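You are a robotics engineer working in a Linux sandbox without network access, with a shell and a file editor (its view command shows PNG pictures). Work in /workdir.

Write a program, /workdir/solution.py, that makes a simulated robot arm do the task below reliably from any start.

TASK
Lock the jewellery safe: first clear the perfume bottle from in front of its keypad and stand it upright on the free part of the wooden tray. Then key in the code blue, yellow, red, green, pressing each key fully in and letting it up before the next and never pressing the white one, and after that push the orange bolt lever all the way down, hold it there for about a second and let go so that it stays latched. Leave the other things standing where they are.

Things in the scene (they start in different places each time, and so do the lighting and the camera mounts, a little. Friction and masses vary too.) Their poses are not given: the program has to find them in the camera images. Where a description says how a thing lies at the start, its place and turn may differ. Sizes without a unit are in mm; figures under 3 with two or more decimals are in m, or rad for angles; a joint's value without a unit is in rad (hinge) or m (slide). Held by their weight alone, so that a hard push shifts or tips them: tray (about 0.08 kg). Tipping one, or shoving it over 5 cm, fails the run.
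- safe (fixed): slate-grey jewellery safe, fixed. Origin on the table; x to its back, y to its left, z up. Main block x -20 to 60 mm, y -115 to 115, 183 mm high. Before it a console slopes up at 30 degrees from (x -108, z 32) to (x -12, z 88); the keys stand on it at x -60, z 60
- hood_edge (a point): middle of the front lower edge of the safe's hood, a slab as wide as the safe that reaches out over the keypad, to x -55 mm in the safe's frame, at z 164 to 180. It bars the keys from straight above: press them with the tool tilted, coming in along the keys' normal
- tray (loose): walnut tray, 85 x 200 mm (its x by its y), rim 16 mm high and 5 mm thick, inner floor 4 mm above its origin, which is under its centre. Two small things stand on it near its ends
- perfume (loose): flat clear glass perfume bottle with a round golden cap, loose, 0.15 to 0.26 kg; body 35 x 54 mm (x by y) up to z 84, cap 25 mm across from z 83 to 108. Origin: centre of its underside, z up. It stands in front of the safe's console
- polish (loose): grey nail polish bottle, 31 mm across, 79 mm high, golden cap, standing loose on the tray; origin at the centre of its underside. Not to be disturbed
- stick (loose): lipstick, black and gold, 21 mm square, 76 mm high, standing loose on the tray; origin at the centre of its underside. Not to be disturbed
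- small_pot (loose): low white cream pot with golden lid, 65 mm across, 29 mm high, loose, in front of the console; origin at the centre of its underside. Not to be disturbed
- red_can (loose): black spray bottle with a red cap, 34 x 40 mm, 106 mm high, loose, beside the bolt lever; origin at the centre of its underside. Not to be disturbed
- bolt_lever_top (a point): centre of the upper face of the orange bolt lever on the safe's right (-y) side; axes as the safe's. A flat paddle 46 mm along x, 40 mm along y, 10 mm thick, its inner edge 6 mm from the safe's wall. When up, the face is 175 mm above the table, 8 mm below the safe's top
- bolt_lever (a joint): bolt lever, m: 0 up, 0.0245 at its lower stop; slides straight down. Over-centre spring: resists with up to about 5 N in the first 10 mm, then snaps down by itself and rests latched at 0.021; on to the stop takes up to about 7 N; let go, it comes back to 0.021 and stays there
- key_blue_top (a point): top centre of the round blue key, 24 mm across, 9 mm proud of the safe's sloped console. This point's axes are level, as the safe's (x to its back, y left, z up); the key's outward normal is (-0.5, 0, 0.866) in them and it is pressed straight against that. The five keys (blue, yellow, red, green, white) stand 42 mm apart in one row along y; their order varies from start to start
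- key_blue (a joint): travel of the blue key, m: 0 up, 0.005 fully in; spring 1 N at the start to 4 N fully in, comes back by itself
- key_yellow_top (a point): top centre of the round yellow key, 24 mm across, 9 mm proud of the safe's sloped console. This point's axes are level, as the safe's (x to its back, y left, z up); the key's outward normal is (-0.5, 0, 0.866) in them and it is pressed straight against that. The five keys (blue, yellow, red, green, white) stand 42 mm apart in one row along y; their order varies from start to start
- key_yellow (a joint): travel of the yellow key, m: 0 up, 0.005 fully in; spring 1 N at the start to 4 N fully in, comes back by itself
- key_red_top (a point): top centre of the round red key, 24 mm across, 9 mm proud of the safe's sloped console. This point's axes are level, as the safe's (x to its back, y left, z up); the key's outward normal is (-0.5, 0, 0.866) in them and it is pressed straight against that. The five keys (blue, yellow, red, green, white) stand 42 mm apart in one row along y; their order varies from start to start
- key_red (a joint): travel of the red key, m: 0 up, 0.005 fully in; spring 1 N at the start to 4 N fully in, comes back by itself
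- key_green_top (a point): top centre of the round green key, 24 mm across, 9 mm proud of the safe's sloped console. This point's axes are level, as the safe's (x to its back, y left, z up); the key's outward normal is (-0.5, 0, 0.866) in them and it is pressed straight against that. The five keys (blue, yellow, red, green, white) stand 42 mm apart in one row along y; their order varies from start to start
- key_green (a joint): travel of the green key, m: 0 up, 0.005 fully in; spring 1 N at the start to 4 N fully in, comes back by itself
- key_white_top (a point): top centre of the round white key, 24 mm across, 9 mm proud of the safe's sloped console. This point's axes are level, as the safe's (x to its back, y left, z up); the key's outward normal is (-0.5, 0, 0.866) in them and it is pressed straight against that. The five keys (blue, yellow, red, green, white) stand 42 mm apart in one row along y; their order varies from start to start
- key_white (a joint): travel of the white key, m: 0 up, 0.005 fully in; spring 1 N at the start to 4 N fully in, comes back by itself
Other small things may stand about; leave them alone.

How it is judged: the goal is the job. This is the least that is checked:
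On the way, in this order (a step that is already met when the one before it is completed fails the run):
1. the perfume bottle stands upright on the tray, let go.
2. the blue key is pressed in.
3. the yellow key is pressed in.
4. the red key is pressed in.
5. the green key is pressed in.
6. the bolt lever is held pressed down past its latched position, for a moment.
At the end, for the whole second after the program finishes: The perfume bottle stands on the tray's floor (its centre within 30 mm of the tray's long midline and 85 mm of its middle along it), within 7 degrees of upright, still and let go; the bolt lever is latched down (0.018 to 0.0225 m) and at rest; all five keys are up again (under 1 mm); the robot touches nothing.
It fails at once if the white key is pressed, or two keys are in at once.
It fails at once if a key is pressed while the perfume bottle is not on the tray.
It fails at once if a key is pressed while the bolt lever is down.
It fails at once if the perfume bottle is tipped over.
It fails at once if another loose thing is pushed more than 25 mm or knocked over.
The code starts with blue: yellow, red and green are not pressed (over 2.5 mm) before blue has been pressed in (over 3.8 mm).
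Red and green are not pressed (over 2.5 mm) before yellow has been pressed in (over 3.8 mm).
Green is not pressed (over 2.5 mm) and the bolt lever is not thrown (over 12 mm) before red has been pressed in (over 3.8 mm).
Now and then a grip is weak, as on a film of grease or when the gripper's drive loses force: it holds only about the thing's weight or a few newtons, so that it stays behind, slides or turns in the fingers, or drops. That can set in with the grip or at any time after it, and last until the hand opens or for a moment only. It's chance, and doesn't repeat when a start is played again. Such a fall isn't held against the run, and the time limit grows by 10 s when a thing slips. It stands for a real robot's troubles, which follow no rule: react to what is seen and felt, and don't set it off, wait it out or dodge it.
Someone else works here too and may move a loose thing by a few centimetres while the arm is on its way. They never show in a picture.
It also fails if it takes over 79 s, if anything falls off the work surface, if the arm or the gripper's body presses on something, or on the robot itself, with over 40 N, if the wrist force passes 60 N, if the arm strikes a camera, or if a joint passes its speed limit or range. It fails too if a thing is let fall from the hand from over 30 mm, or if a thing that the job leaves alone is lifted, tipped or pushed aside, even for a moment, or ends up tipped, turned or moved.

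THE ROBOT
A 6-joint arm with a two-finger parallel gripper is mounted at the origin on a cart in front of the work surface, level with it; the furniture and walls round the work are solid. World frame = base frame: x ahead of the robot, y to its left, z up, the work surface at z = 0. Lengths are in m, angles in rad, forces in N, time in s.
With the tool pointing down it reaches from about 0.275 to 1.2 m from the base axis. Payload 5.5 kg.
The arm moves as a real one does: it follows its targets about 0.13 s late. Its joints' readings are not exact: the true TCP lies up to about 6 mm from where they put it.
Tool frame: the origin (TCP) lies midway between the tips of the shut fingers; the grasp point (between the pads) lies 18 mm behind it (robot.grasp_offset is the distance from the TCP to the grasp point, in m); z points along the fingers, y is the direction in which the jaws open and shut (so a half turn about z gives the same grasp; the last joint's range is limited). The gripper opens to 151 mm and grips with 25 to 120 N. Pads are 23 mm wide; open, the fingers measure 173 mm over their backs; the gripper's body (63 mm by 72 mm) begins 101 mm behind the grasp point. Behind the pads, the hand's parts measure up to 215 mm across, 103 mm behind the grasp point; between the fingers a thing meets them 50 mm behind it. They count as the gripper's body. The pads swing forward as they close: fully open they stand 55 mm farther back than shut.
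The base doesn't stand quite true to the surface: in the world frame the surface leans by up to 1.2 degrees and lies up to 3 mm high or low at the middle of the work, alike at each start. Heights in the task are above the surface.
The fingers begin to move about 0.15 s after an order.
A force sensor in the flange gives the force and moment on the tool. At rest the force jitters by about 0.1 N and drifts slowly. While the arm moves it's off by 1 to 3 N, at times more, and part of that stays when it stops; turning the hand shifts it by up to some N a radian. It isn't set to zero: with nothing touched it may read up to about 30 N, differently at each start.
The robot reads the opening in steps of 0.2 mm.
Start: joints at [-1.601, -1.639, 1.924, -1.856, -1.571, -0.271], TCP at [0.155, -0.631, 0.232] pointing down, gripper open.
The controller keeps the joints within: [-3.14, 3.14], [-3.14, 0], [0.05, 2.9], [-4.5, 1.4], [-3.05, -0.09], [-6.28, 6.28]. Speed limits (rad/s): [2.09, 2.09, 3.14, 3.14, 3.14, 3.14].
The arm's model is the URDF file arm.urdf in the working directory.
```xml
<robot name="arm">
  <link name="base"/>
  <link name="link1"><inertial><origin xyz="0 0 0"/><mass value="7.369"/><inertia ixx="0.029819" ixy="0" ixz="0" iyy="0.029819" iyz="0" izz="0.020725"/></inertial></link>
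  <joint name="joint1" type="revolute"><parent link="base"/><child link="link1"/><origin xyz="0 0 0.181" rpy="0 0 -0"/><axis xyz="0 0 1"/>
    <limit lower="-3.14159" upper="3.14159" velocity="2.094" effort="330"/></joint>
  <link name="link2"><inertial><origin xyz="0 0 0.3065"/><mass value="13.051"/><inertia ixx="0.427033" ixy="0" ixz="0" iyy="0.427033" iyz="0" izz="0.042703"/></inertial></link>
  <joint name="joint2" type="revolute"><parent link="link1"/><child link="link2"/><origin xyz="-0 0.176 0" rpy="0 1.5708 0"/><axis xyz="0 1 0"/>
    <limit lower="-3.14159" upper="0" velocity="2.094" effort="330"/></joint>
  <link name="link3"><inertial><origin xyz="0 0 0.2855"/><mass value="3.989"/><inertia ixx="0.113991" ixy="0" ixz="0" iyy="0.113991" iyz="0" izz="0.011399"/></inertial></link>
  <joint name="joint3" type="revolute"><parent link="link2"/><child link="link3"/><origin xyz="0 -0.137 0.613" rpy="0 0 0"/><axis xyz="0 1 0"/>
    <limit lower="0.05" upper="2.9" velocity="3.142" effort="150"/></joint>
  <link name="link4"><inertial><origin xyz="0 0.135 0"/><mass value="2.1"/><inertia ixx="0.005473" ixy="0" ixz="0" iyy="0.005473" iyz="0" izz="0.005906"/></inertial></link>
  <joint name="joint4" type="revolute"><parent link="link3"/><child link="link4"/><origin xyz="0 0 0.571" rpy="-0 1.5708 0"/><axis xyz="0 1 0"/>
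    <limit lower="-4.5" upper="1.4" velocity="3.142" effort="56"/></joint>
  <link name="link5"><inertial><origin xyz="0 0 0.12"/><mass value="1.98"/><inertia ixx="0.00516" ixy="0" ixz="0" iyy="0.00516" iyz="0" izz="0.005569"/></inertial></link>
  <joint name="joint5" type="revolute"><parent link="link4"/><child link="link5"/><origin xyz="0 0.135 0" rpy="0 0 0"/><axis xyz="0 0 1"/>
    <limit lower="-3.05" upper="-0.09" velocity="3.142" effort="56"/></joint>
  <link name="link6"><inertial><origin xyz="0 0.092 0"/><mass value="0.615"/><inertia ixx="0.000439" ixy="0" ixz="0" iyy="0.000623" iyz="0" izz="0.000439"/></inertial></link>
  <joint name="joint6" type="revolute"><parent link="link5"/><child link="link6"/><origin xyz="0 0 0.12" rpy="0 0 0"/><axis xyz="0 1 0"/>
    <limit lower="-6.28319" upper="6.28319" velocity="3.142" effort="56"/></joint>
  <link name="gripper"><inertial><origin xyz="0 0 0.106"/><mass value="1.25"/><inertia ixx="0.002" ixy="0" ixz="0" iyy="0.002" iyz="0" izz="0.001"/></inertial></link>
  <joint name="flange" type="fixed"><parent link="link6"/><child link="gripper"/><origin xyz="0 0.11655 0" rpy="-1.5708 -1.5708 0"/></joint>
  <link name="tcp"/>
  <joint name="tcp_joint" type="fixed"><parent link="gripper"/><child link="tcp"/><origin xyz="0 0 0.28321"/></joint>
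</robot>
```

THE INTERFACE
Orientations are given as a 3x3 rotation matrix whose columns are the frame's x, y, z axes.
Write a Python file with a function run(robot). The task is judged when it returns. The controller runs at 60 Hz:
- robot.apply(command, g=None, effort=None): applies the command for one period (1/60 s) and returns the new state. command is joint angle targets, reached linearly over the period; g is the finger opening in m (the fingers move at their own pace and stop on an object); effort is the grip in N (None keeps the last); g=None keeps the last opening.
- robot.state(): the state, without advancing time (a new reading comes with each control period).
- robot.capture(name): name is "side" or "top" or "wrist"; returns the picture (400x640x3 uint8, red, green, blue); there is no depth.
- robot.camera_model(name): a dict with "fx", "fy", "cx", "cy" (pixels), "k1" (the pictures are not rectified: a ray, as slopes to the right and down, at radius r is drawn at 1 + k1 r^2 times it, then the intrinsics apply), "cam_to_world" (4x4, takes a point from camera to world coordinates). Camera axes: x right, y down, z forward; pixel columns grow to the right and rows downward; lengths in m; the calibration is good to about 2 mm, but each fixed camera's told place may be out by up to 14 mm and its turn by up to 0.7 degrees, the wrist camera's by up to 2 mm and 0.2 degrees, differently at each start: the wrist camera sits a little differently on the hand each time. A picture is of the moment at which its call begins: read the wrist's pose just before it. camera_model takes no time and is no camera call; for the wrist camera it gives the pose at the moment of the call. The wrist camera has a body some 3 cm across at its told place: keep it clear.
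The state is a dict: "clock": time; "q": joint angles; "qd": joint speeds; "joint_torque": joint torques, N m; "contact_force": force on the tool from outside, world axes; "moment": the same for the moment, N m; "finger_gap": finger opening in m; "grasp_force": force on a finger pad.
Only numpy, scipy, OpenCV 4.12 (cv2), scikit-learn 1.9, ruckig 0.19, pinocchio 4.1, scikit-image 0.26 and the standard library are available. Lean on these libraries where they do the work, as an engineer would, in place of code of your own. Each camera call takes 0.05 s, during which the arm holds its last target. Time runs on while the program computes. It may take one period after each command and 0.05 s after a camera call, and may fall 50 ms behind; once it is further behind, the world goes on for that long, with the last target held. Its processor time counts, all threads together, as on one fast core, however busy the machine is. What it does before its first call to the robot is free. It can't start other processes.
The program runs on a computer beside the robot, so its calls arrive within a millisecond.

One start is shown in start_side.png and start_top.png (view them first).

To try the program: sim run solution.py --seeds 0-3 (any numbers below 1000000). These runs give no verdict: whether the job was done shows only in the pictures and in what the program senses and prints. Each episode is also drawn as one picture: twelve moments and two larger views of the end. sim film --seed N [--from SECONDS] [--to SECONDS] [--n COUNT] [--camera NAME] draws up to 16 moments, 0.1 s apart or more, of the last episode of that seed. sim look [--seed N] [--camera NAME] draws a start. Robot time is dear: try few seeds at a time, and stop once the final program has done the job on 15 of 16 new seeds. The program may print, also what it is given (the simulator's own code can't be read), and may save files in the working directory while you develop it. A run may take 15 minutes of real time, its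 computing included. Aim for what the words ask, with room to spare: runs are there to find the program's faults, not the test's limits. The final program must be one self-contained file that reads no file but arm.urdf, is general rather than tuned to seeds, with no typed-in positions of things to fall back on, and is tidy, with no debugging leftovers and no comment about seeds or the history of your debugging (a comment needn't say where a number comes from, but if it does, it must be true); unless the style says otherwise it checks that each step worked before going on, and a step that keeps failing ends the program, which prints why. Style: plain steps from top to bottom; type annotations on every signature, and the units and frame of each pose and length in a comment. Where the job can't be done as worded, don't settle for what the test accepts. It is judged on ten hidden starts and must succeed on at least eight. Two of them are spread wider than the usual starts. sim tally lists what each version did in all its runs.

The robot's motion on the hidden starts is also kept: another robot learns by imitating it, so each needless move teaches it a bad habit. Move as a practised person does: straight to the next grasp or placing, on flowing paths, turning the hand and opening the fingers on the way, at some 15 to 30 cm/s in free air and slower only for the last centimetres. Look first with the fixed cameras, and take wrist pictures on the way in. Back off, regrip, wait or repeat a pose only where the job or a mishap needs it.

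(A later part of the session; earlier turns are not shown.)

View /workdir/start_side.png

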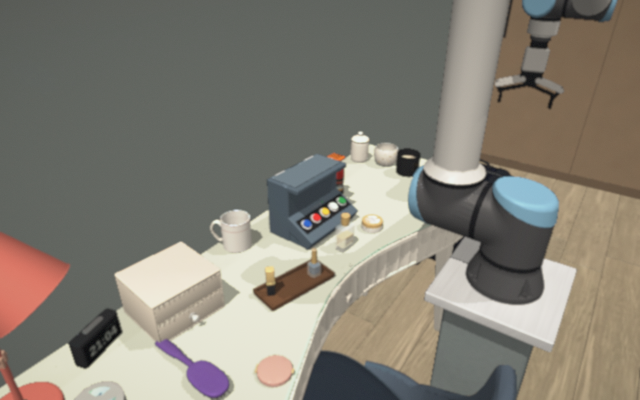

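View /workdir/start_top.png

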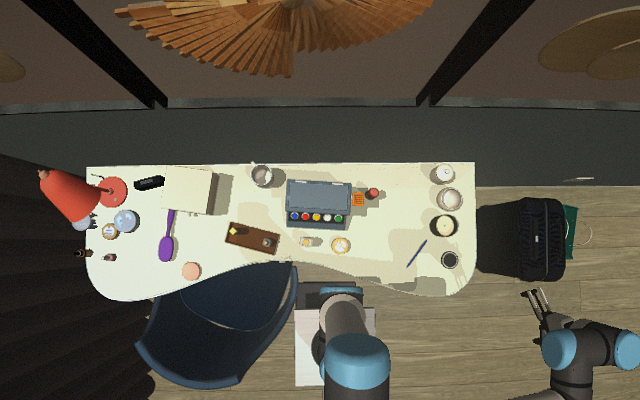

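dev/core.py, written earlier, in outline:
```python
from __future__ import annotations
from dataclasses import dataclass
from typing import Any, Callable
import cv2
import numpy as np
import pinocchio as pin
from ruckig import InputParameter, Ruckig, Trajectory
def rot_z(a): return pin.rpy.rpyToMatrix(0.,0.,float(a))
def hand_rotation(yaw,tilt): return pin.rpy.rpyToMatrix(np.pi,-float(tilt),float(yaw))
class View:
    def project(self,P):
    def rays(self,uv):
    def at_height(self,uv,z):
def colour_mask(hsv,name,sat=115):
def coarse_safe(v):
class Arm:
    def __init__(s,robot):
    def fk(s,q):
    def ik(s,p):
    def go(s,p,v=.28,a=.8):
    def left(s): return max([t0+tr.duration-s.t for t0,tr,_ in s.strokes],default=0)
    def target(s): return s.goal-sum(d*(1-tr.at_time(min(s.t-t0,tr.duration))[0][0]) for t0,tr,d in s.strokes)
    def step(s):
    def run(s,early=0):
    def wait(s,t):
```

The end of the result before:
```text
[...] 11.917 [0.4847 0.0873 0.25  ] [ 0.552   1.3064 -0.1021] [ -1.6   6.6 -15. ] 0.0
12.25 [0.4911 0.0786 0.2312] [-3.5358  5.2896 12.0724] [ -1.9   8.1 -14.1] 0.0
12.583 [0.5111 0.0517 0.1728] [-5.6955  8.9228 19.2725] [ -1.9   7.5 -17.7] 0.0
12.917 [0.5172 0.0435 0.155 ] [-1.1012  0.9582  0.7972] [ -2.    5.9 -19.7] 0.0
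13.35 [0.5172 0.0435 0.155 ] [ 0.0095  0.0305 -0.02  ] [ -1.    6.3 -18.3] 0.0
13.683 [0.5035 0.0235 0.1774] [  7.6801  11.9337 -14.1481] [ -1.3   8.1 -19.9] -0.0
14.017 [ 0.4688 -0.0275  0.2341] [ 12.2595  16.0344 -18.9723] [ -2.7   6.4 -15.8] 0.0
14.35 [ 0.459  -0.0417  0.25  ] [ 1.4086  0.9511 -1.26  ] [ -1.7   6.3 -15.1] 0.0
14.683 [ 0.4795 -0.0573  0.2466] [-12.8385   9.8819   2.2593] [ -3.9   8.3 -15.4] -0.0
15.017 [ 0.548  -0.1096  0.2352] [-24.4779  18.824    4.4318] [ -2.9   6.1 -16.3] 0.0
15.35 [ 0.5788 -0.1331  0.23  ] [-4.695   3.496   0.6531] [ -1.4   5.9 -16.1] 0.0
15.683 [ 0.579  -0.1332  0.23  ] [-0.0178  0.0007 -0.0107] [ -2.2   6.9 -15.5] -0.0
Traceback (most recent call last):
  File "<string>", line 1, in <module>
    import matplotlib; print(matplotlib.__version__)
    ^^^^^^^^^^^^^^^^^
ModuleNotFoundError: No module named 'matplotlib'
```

```bash
cd /workdir; cat >> dev/core.py <<'E'

class Plan:
    """overhead map"""
    def __init__(s,view,centre,yaw,half,step):
        s.centre=np.array(centre,float);s.R=rot_z(yaw);s.step=step;s.n=np.round(np.array(half)/step).astype(int)
        ij=np.stack(np.meshgrid(np.arange(2*s.n[0]+1),np.arange(2*s.n[1]+1),indexing='ij'),-1)
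        uv=view.project(s.world(ij)).astype('f4')
        s.rgb=cv2.remap(view.image,uv[...,0],uv[...,1],cv2.INTER_LINEAR).astype('f4')
    def world(s,ij): return s.centre+((s.n-ij)*s.step)@s.R[:,:2].T
def table_colour(view):
    px=view.image[::4,::4].reshape(-1,3).astype('f4');v=px.sum(1)
    return np.median(px[v>=np.percentile(v,85)],0)
def goldness(rgb,white):
    c=(rgb+4)/white
    return 1-c[...,2]/np.maximum(c[...,0],c[...,1])
def coarse_cap(v,o,yaw):
    p=Plan(v,o+rot_z(yaw)@[-.19,0,.108],yaw,(.1,.17),.002)
    white=np.median(p.rgb.reshape(-1,3),0)
    g=np.clip((goldness(p.rgb,white)-.15)/.15,0,1)*(p.rgb[...,1]>.55*white[1])
    r=np.hypot(*np.mgrid[-12:13,-12:13])*2
    k=(r<11)/(r<11).sum()-((r>16)&(r<24))/((r>16)&(r<24)).sum()*1.5
    s=cv2.filter2D(g.astype('f4'),-1,k);ij=np.unravel_index(s.argmax(),s.shape)
    return p.world(np.array(ij)),s.max(),p,g,s
E
cat > dev/t2.py <<'E'
import sys,pickle;sys.path.insert(0,'dev')
from core import *
np.set_printoptions(precision=3,suppress=True)
ims=[]
for i in range(16):
    d=pickle.load(open(f'd/s{i}.pkl','rb'));v=View(*d['top']);b=coarse_safe(v);c,s,p,g,S=coarse_cap(v,b[1],b[2])
    ij=np.unravel_index(S.argmax(),S.shape);S2=S.copy();cv2.circle(S2,ij[::-1],8,0,-1)
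    print(i,rot_z(b[2]).T@(c-b[1]),round(s,2),S2.max().round(2))
    im=p.rgb[:,:,::-1].astype('u1').copy();cv2.circle(im,ij[::-1],9,(0,0,255),1);ims.append(np.hstack([im,np.dstack([g*255]*3).astype('u1')]))
cv2.imwrite('pics/a.png',cv2.resize(np.vstack([np.hstack(ims[i*4:i*4+4]) for i in range(4)]),None,fx=1.4,fy=1.4))
E
python dev/t2.py
```

View /workdir/pics/a.png

```text
0 [-0.164  0.038  0.108] 0.98 0.48
1 [-0.168  0.046  0.108] 1.0 0.51
2 [-0.164  0.066  0.108] 0.99 0.43
3 [-0.154  0.046  0.108] 0.96 0.47
4 [-0.168  0.17   0.108] 1.0 0.98
5 [-0.09   0.17   0.108] 0.96 0.93
6 [-0.158  0.01   0.108] 0.91 0.47
7 [-0.168  0.014  0.108] 0.97 0.39
8 [-0.148  0.052  0.108] 0.85 0.41
9 [-0.164  0.022  0.108] 0.86 0.44
10 [-0.156  0.062  0.108] 1.0 0.5
11 [-0.166 -0.004  0.108] 1.0 0.97
12 [-0.158  0.028  0.108] 0.97 0.41
13 [-0.158  0.028  0.108] 1.0 0.45
14 [-0.156  0.008  0.108] 0.97 0.49
15 [-0.166  0.03   0.108] 0.94 0.42
```

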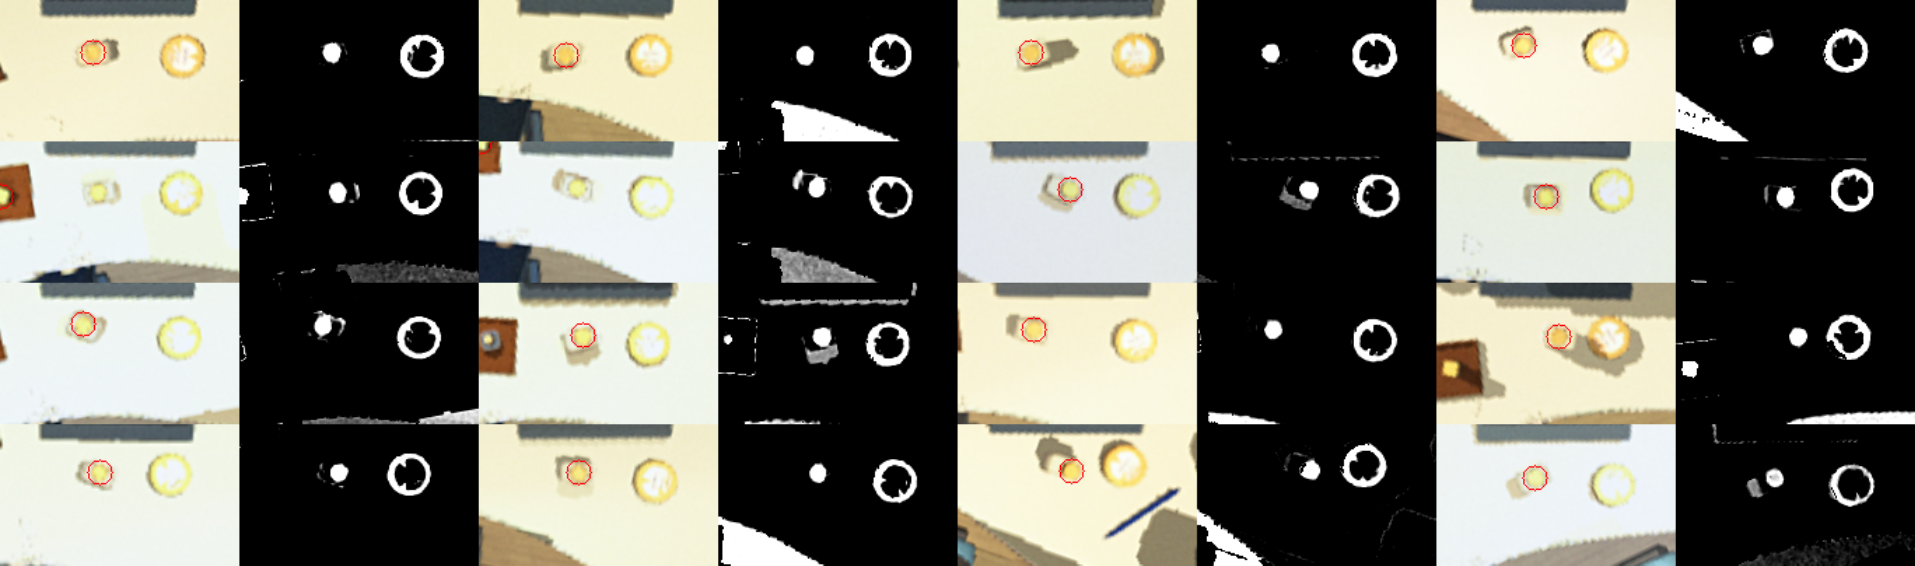

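```bash
cd /workdir; python - <<'E'
s=open('dev/core.py').read()
s=s.replace("def coarse_cap(v,o,yaw):","def coarse_cap(v,o,yaw,tray):").replace("s=cv2.filter2D(g.astype('f4'),-1,k);","s=cv2.filter2D(g.astype('f4'),-1,k);W=p.world(np.stack(np.indices(s.shape),-1));L=(W-tray[0])@rot_z(tray[1]);s[(abs(L[...,0])<.05)&(abs(L[...,1])<.105)]=0;")
s+='''
def coarse_tray(v):
    hsv=cv2.cvtColor(v.image,cv2.COLOR_RGB2HSV);h=hsv[...,0].astype(int)*2
    m=((h>5)&(h<34)&(hsv[...,1]>105)&(hsv[...,2]<190)).astype('u1')
    m=cv2.morphologyEx(m,cv2.MORPH_OPEN,np.ones((2,2)))
    out=[]
    for c in cv2.findContours(m,cv2.RETR_EXTERNAL,cv2.CHAIN_APPROX_NONE)[0]:
        if not 100<len(c)<400: continue
        P=v.at_height(c[:,0],.012)[:,:2].astype('f4');(x,y),(w,l),a=cv2.minAreaRect(P)
        if w>l: w,l,a=l,w,a+90
        out.append((abs(w-.085)+abs(l-.2),np.array([x,y,0]),np.radians((a+90)%180-90),w,l))
    out.sort(key=lambda t:t[0]);return out
'''
open('dev/core.py','w').write(s)
E
cat > dev/t3.py <<'E'
import sys,pickle;sys.path.insert(0,'dev')
from core import *
np.set_printoptions(precision=3,suppress=True)
for i in range(16):
    d=pickle.load(open(f'd/s{i}.pkl','rb'));v=View(*d['top']);o=coarse_tray(v);print(i,o[0][1],np.degrees(o[0][2]).round(),np.round(o[0][3:],3),[round(x[0],3) for x in o[:3]])
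E
python dev/t3.py
cat > dev/e2_tail.py <<'E'
import pickle
def run(robot):
    a=Arm(robot);top=a.look('top');_,o,yaw,lx,_=coarse_safe(top);R=rot_z(yaw);V=[]
    _,t,ty,_,_=coarse_tray(top)[0];c=coarse_cap(top,o,yaw,(t,ty))[0]
    def snap(ns=('wrist',)):
        for n in ns: v=a.look(n);V.append((n,v.image,v.model))
    a.g=.07
    a.go(np.r_[c[:2],.23,yaw,0]);a.run(.8);snap();a.run(.4);snap();a.go(np.r_[c[:2],.135,yaw,0]);a.run(.4);snap();a.run();a.wait(.15);snap()
    a.g=.025;a.go(np.r_[c[:2],.19,yaw,0]);a.run(.3);a.go(np.r_[t[:2],.19,ty,0]);a.run(.6);snap();a.run();snap()
    pickle.dump((V,a.log,o,yaw,t,ty,c),open(f'/workdir/d/e2_{int(o[0]*1e3)}_{int(o[1]*1e3)}.pkl','wb'));print(o,yaw)
E
cat dev/core.py dev/e2_tail.py > dev/e2.py; sim run dev/e2.py --seeds 1,3,6,9,10,11,14,15 | grep -v picture
```

```text
0 [0.525 0.333 0.   ] 4.0 [0.083 0.2  ] [0.002, 0.062, 0.069]
1 [0.449 0.376 0.   ] 15.0 [0.083 0.199] [0.003, 0.1]
2 [0.525 0.338 0.   ] -12.0 [0.083 0.2  ] [0.002, 0.089]
3 [0.385 0.378 0.   ] -13.0 [0.086 0.199] [0.001, 0.044, 0.048]
4 [0.468 0.336 0.   ] -5.0 [0.081 0.196] [0.008, 0.076, 0.115]
5 [0.474 0.32  0.   ] 6.0 [0.082 0.197] [0.006, 0.092]
6 [0.418 0.234 0.   ] 13.0 [0.082 0.196] [0.007, 0.082, 0.109]
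7 [0.438 0.434 0.   ] -1.0 [0.081 0.199] [0.005, 0.143]
8 [0.481 0.319 0.   ] 3.0 [0.083 0.197] [0.005, 0.085]
9 [0.483 0.221 0.   ] -13.0 [0.084 0.199] [0.002, 0.099]
10 [0.461 0.277 0.   ] 6.0 [0.083 0.199] [0.003, 0.098, 0.098]
11 [0.452 0.324 0.   ] -12.0 [0.084 0.199] [0.002, 0.053, 0.175]
12 [0.546 0.345 0.   ] 9.0 [0.082 0.197] [0.006, 0.104]
13 [0.488 0.349 0.   ] -9.0 [0.083 0.199] [0.003, 0.143]
14 [0.417 0.271 0.   ] 14.0 [0.084 0.199] [0.002, 0.082, 0.135]
15 [0.419 0.41  0.   ] -7.0 [0.082 0.192] [0.011, 0.107]
seed 1: ran (7.52 s)
  peaks (forces smoothed over 0.04 s; joint_speed as a share of its limit): {'wrist_N': 2.79, 'joint_speed': 0.42}
  printed:
    [5.76357256e-01 9.81832587e-02 5.55111512e-17] 0.06981317007977318
seed 3: ran (7.6 s)
  peaks (forces smoothed over 0.04 s; joint_speed as a share of its limit): {'wrist_N': 2.84, 'joint_speed': 0.34}
  printed:
    [ 5.87752936e-01 -5.33020119e-02  5.55111512e-17] 0.2792526803190927
seed 6: ran (7.17 s)
  peaks (forces smoothed over 0.04 s; joint_speed as a share of its limit): {'wrist_N': 2.83, 'joint_speed': 0.31}
  printed:
    [ 6.22874066e-01 -8.61680709e-02  5.55111512e-17] 0.22689280275926285
seed 9: ran (7.05 s)
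  peaks (forces smoothed over 0.04 s; joint_speed as a share of its limit): {'wrist_N': 2.81, 'joint_speed': 0.34}
  printed:
    [ 6.18593297e-01 -2.08091392e-02  5.55111512e-17] -0.17453292519943295
seed 10: ran (7.23 s)
  peaks (forces smoothed over 0.04 s; joint_speed as a share of its limit): {'wrist_N': 2.79, 'joint_speed': 0.36}
  printed:
    [6.15994226e-01 5.38218497e-03 5.55111512e-17] -0.017453292519943295
seed 11: ran (7.37 s)
  peaks (forces smoothed over 0.04 s; joint_speed as a share of its limit): {'wrist_N': 2.78, 'joint_speed': 0.38}
  printed:
    [5.99380502e-01 5.50186964e-02 5.55111512e-17] -0.3141592653589793
seed 14: ran (7.2 s)
  peaks (forces smoothed over 0.04 s; joint_speed as a share of its limit): {'wrist_N': 2.86, 'joint_speed': 0.35}
  printed:
    [ 5.42630115e-01 -1.34851242e-01  5.55111512e-17] 0.3141592653589793
seed 15: ran (7.68 s)
  peaks (forces smoothed over 0.04 s; joint_speed as a share of its limit): {'wrist_N': 2.8, 'joint_speed': 0.37}
  printed:
    [ 5.66958502e-01 -4.67766974e-02  5.55111512e-17] -0.4537856055185257
8 run
```

```bash
cd /workdir; cat > dev/v2.py <<'E'
import sys,pickle,glob;sys.path.insert(0,'dev')
from core import *
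rows=[];r2=[]
for f in sorted(glob.glob('d/e2_*')):
    V,log,o,yaw,t,ty,c=pickle.load(open(f,'rb'))
    rows.append(np.hstack([cv2.resize(V[k][1][:260,:,::-1],None,fx=.75,fy=.75,interpolation=cv2.INTER_AREA) for k in (0,2,4,5)]))
    r=[]
    for k in range(4):
        v=View(*V[k][1:]);p=Plan(v,c,yaw,(.06,.06),.0005);w=table_colour(v)
        r+=[p.rgb[:,:,::-1].astype('u1'),np.dstack([np.clip(goldness(p.rgb,w)*400,0,255)]*3).astype('u1')]
    r2.append(np.hstack(r))
cv2.imwrite('pics/a.png',np.vstack(rows));cv2.imwrite('pics/b.png',np.vstack(r2))
E
python dev/v2.py
```

View /workdir/pics/a.png

View /workdir/pics/b.png

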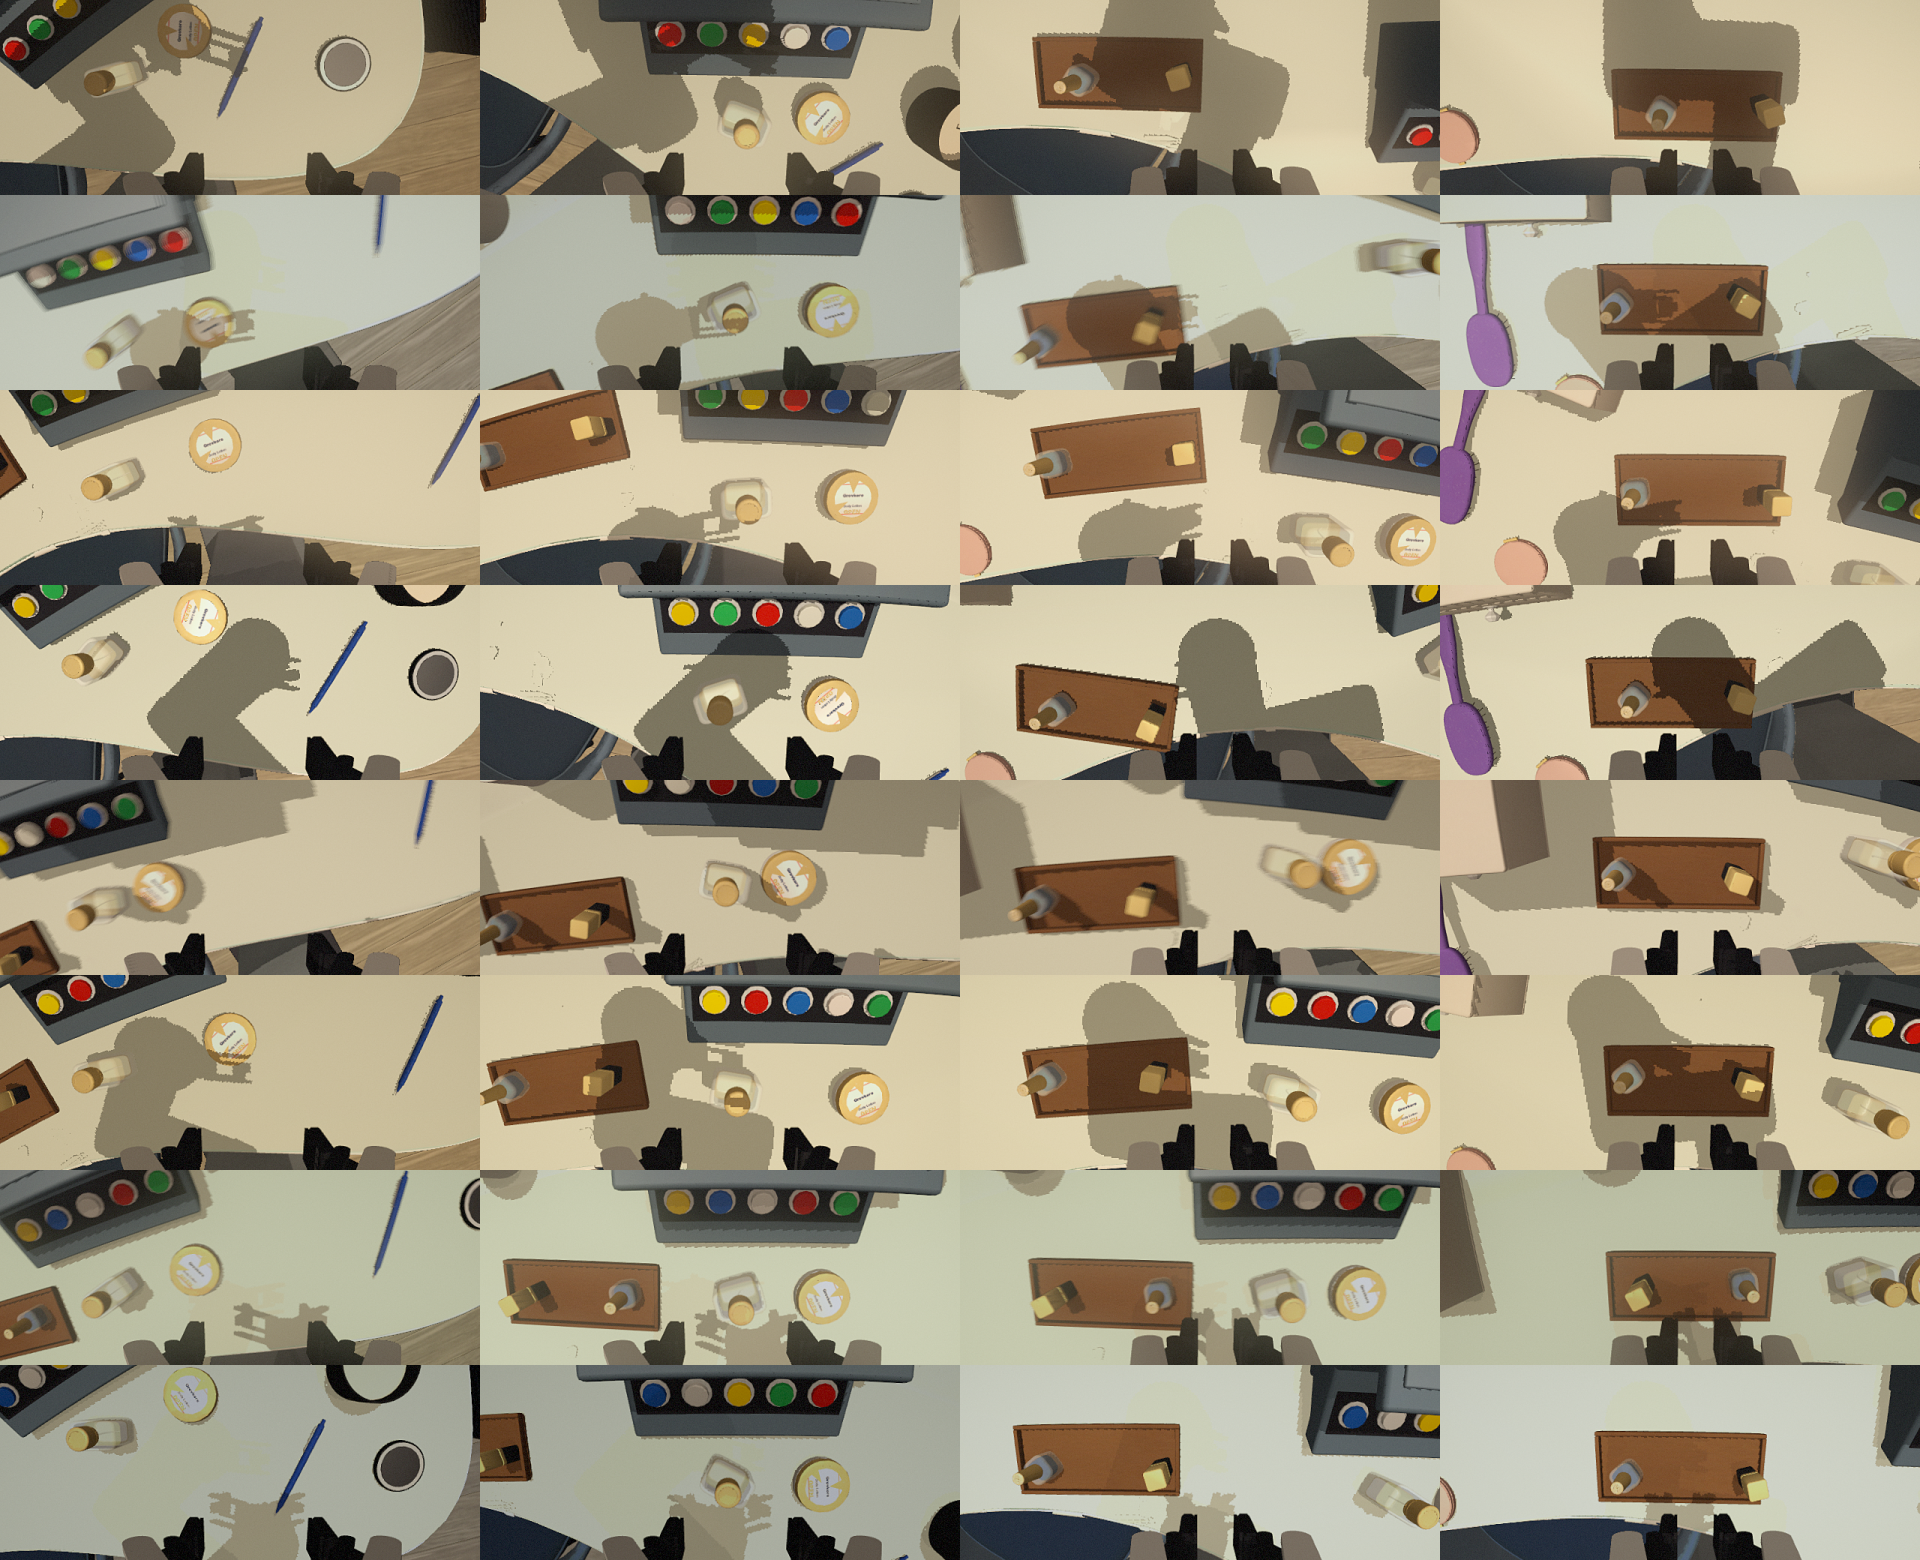

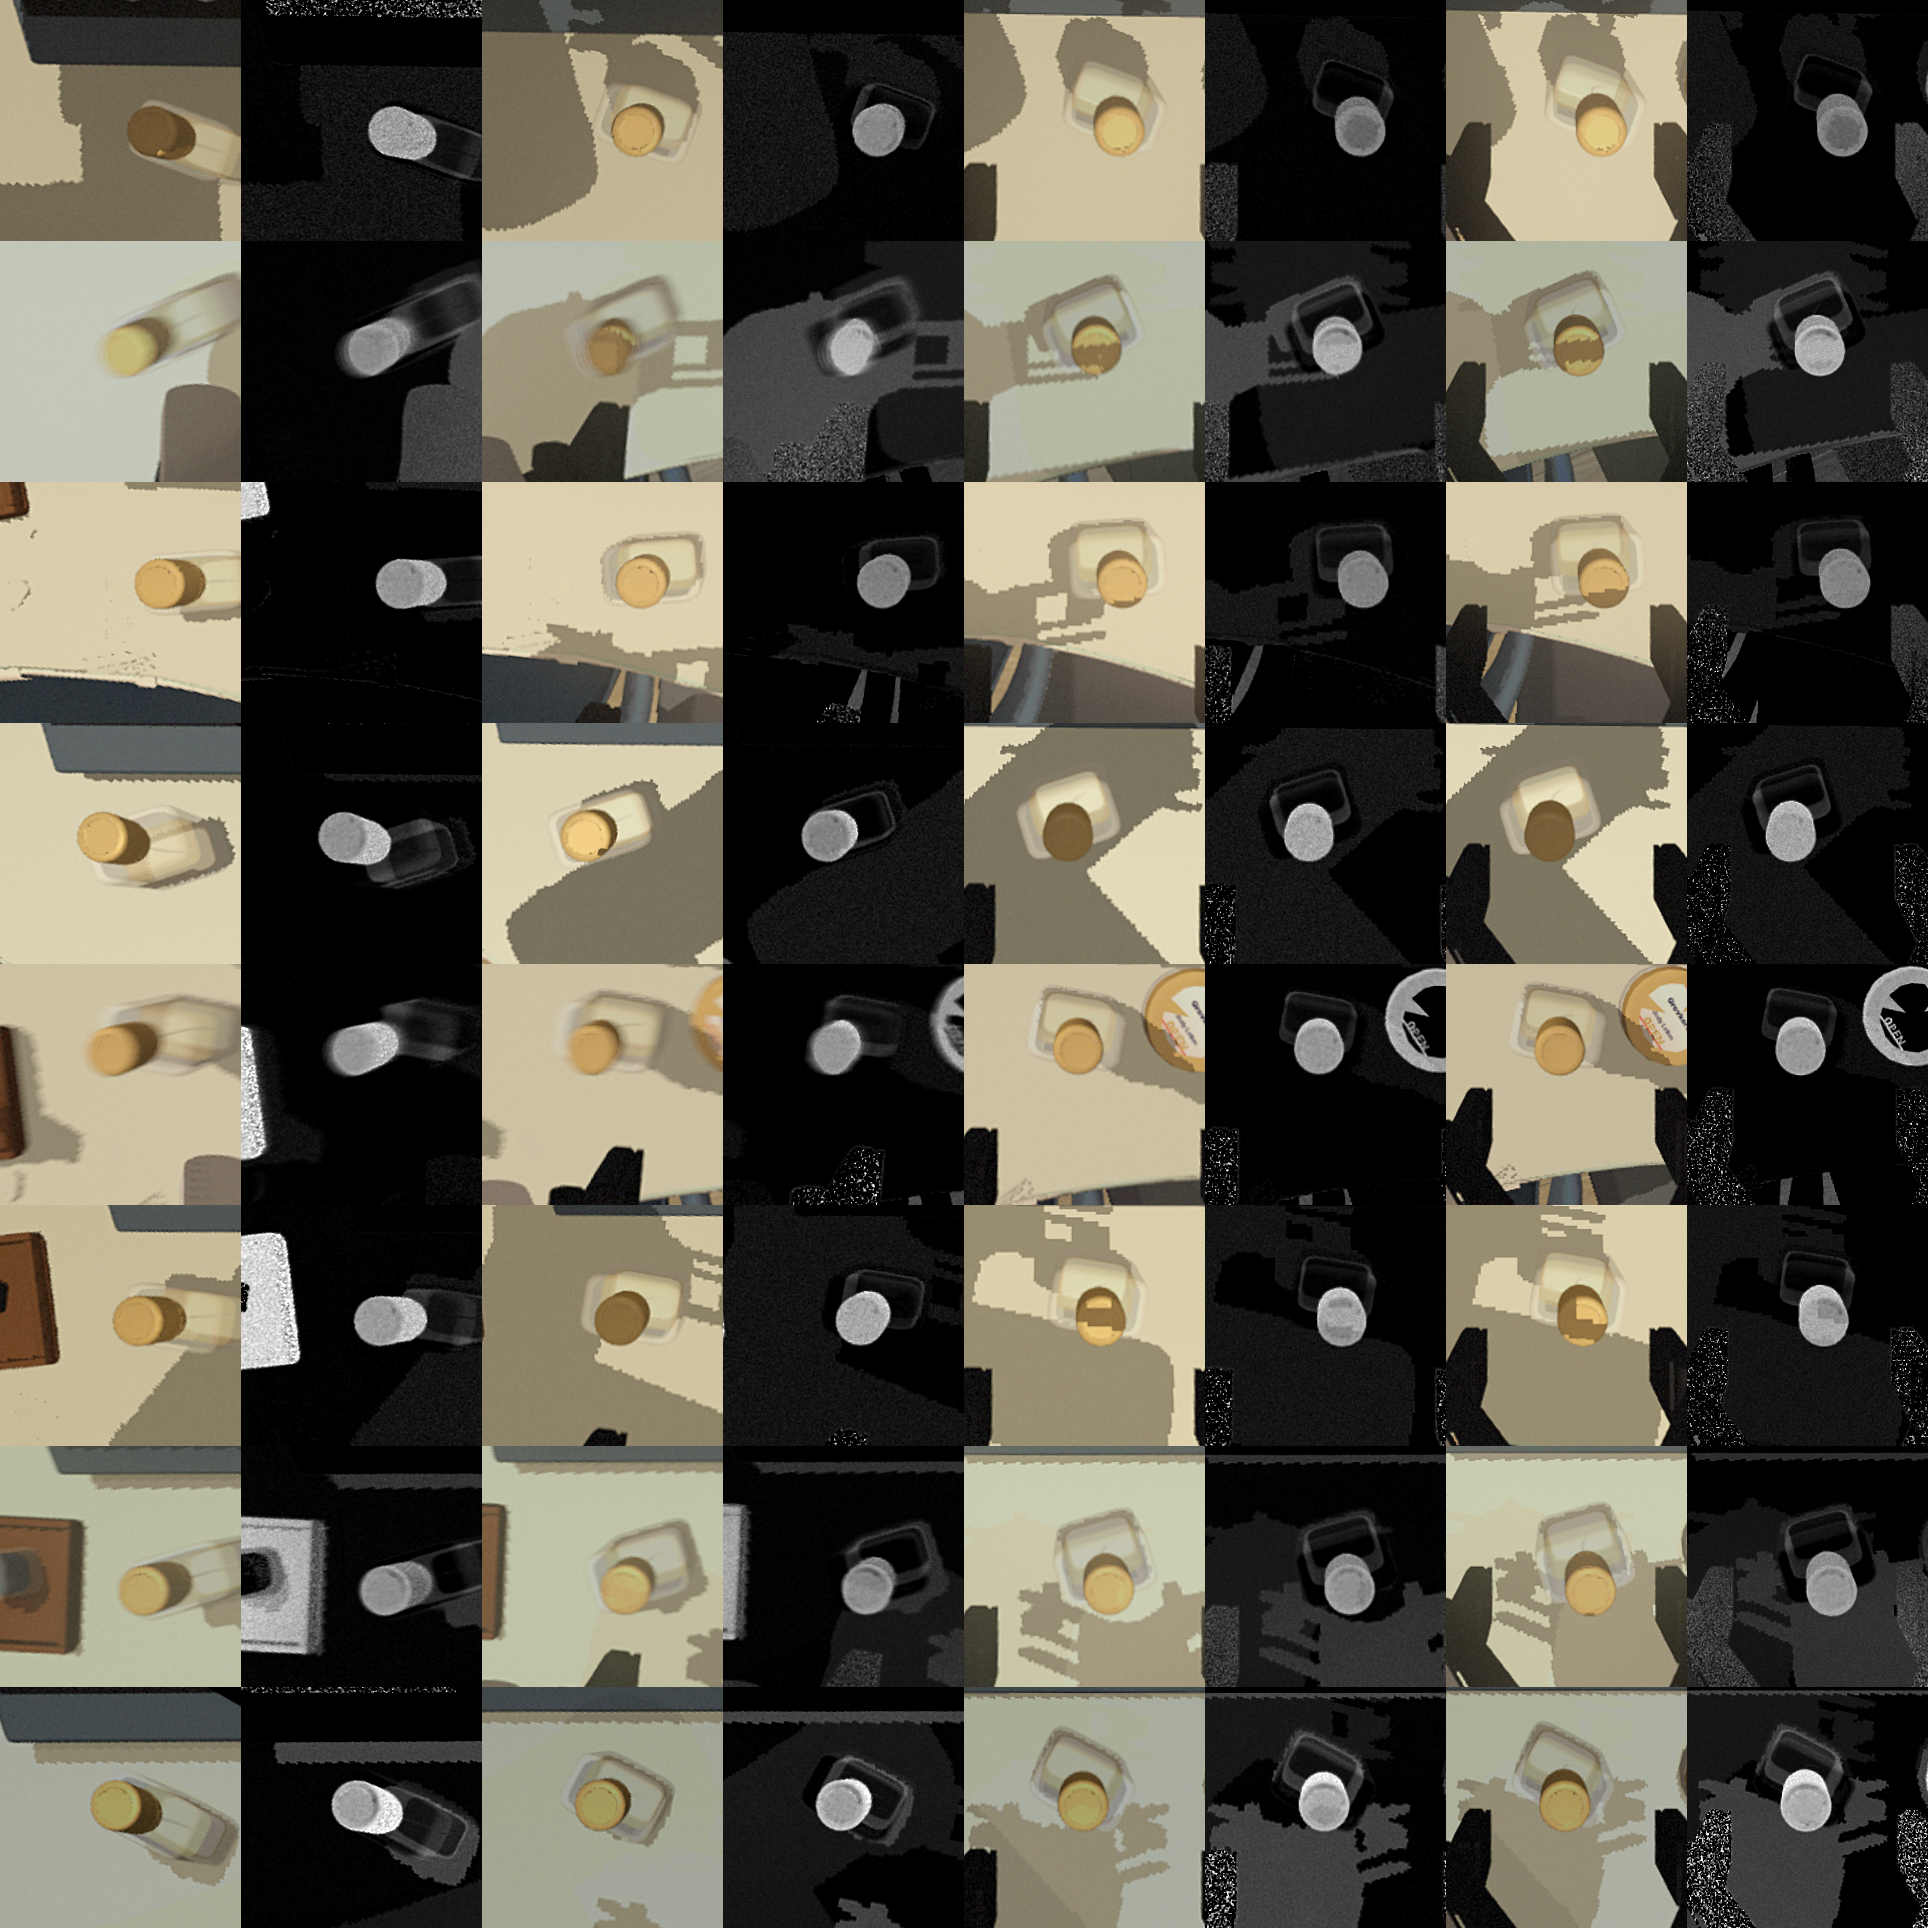

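```bash
cd /workdir; cat > dev/t4.py <<'E'
import sys,pickle,glob;sys.path.insert(0,'dev')
from core import *
np.set_printoptions(precision=2,suppress=True,linewidth=200)
for f in sorted(glob.glob('d/e2_*')):
    V,log,o,yaw,t,ty,c=pickle.load(open(f,'rb'))
    v=View(*V[5][1:]);w=table_colour(v)
    p=Plan(v,t+[0,0,.01],ty,(.015,.03),.001);x=p.rgb.reshape(-1,3)/w
    h=cv2.cvtColor(x[None].astype('f4'),cv2.COLOR_RGB2HSV)[0]
    v=View(*V[3][1:]);w2=table_colour(v);p=Plan(v,c,ty,(.04,.04),.001);y=p.rgb.reshape(-1,3)/w2
    g=cv2.cvtColor(y[None].astype('f4'),cv2.COLOR_RGB2HSV)[0];g=g[(g[:,1]>.33)&(g[:,2]>.25)]
    print(w,'tray',*np.percentile(h,[5,50,95],axis=0).T,'cap',*np.percentile(g,[5,50,95],axis=0).T)
    v=View(*V[2][1:]);w=table_colour(v)
for i in range(16):
    d=pickle.load(open(f'd/s{i}.pkl','rb'));v=View(*d['top']);w=table_colour(v);b=coarse_safe(v);o=coarse_tray(v)[0];c=coarse_cap(v,b[1],b[2],o[1:3])[0]
    P=np.vstack([SLOTS@rot_z(b[2]).T+b[1],rot_z(b[2])@[b[3],-.141,.175]+b[1],o[1],c]);uv=v.project(P).round().astype(int)
    x=cv2.blur(v.image,(3,3))[uv[:,1],uv[:,0]]/w;h=cv2.cvtColor(x[None].astype('f4'),cv2.COLOR_RGB2HSV)[0]
    k=h[:5][np.argsort(h[:5,0]+1000*(h[:5,1]<.25))]
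    print(w,' | '.join('%3d %.2f %.2f'%tuple(a) for a in np.vstack([k,h[5:]])))
E
python dev/t4.py
```

```text
[225. 213. 179.] tray [ 18.92  23.84 253.79] [0.07 0.49 0.54] [0.38 0.56 0.68] cap [35.07 38.25 40.13] [0.33 0.35 0.38] [0.58 0.94 1.03]
[207. 211. 199.] tray [20.6  23.68 26.21] [0.52 0.58 0.62] [0.42 0.47 0.69] cap [31.13 33.96 46.23] [0.37 0.44 0.49] [0.51 0.75 1.01]
[225. 211. 178.] tray [20.42 23.79 26.55] [0.39 0.47 0.51] [0.4  0.59 0.6 ] cap [34.34 38.15 39.75] [0.33 0.34 0.37] [0.62 0.93 0.99]
[224. 214. 183.] tray [14.56 23.46 29.76] [0.42 0.53 0.64] [0.26 0.28 0.58] cap [32.67 35.5  38.33] [0.39 0.43 0.51] [0.48 0.53 0.55]
[215. 204. 173.] tray [19.28 23.24 26.12] [0.51 0.56 0.61] [0.36 0.56 0.57] cap [34.11 37.48 39.12] [0.37 0.4  0.51] [0.56 0.96 1.  ]
[220. 208. 173.] tray [16.65 22.52 28.38] [0.46 0.54 0.64] [0.33 0.35 0.37] cap [34.81 37.46 41.01] [0.34 0.43 0.53] [0.53 0.67 1.06]
[188. 192. 166.] tray [19.01 21.69 24.25] [0.49 0.54 0.58] [0.57 0.62 0.64] cap [30.04 34.38 38.26] [0.35 0.39 0.43] [0.59 1.   1.01]
[206. 209. 197.] tray [22.73 24.85 26.79] [0.59 0.62 0.65] [0.6  0.63 0.66] cap [33.17 40.66 47.32] [0.38 0.45 0.63] [0.48 1.   1.02]
[243. 237. 200.]   0 1.00 0.96 |  53 1.00 1.03 | 134 0.93 0.65 | 218 0.96 0.89 | 262 0.03 1.02 |  28 0.99 0.96 |  21 0.69 0.48 |  47 0.47 1.03
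[245. 238. 197.]   0 1.00 0.64 |  46 1.00 0.76 | 134 0.89 0.39 | 220 0.93 0.52 |  38 0.12 0.57 |  31 0.98 0.93 |  22 0.70 0.47 |  45 0.49 1.02
[244. 239. 204.]   0 1.00 0.91 |  51 1.00 1.02 | 134 0.94 0.63 | 220 0.94 0.86 | 327 0.02 1.02 |  30 1.00 0.86 |  22 0.71 0.51 |  44 0.51 1.01
[246. 239. 210.]   0 1.00 0.94 |  48 1.00 1.00 | 136 0.95 0.72 | 219 0.94 0.80 |  34 0.03 0.99 |  28 0.91 0.89 |  21 0.69 0.48 |  56 0.36 1.03
[238. 245. 240.]   0 1.00 1.00 |  56 1.00 1.01 | 133 0.96 0.76 | 213 0.90 0.90 |  40 0.04 1.00 |  39 0.95 0.92 |  23 0.76 0.64 |  59 0.36 1.01
[239. 245. 239.]   0 1.00 1.03 |  57 1.00 1.02 | 134 0.96 0.84 | 215 0.96 0.93 | 240 0.03 1.04 |  40 0.91 0.92 |  22 0.76 0.63 |  59 0.34 1.00
[227. 231. 231.]   0 0.75 0.83 |  42 0.87 0.96 | 130 0.62 0.55 | 223 0.62 0.61 |  27 0.19 0.89 |  39 0.79 0.84 |  19 0.53 0.61 |  60 0.37 1.01
[232. 237. 218.]   0 1.00 0.99 |  48 1.00 1.02 | 136 0.97 0.67 | 218 0.96 0.80 |  18 0.03 1.02 |  37 0.94 0.88 |  21 0.73 0.53 |  59 0.40 1.00
[238. 245. 238.]   0 1.00 1.03 |  59 1.00 1.02 | 134 0.97 0.85 | 216 0.93 0.83 |  55 0.06 1.02 |  39 0.96 0.84 |  22 0.76 0.63 |  59 0.36 1.00
[240. 245. 229.]   1 1.00 0.60 |  41 1.00 0.73 | 134 0.93 0.47 | 217 0.94 0.45 |  22 0.22 0.73 |  39 0.88 0.89 |  22 0.75 0.58 |  59 0.39 1.00
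[247. 240. 205.]   2 0.83 0.94 |  56 1.00 1.02 | 128 0.67 0.68 | 222 0.76 0.94 | 263 0.06 1.06 |  30 0.90 0.92 |  20 0.52 0.56 |  51 0.40 1.02
[245. 238. 205.]   1 0.98 0.59 |  53 1.00 1.02 | 137 0.92 0.43 | 220 0.94 0.64 |  28 0.05 0.97 |  26 1.00 0.93 |  21 0.69 0.49 |  43 0.50 1.01
[241. 245. 230.]   0 1.00 0.96 |  55 1.00 1.02 | 135 0.97 0.73 | 217 0.96 0.86 |  16 0.03 1.02 |  38 0.96 0.92 |  21 0.72 0.54 |  59 0.36 1.00
[241. 235. 201.]   3 0.83 0.90 |  47 1.00 0.99 | 129 0.66 0.60 | 223 0.74 0.81 |  29 0.05 0.96 |  30 0.80 0.90 |  22 0.51 0.51 |  56 0.35 1.02
[247. 240. 202.]   0 1.00 1.02 |  54 1.00 1.03 | 134 0.92 0.80 | 218 0.92 0.99 | 228 0.11 1.16 |  28 0.95 0.88 |  21 0.70 0.52 |  52 0.45 1.02
[237. 243. 241.]  45 0.85 0.97 | 130 0.61 0.64 | 221 0.66 0.74 | 359 0.71 0.90 |  29 0.19 0.94 |  43 0.62 0.94 |  21 0.55 0.67 |  59 0.27 1.01
```

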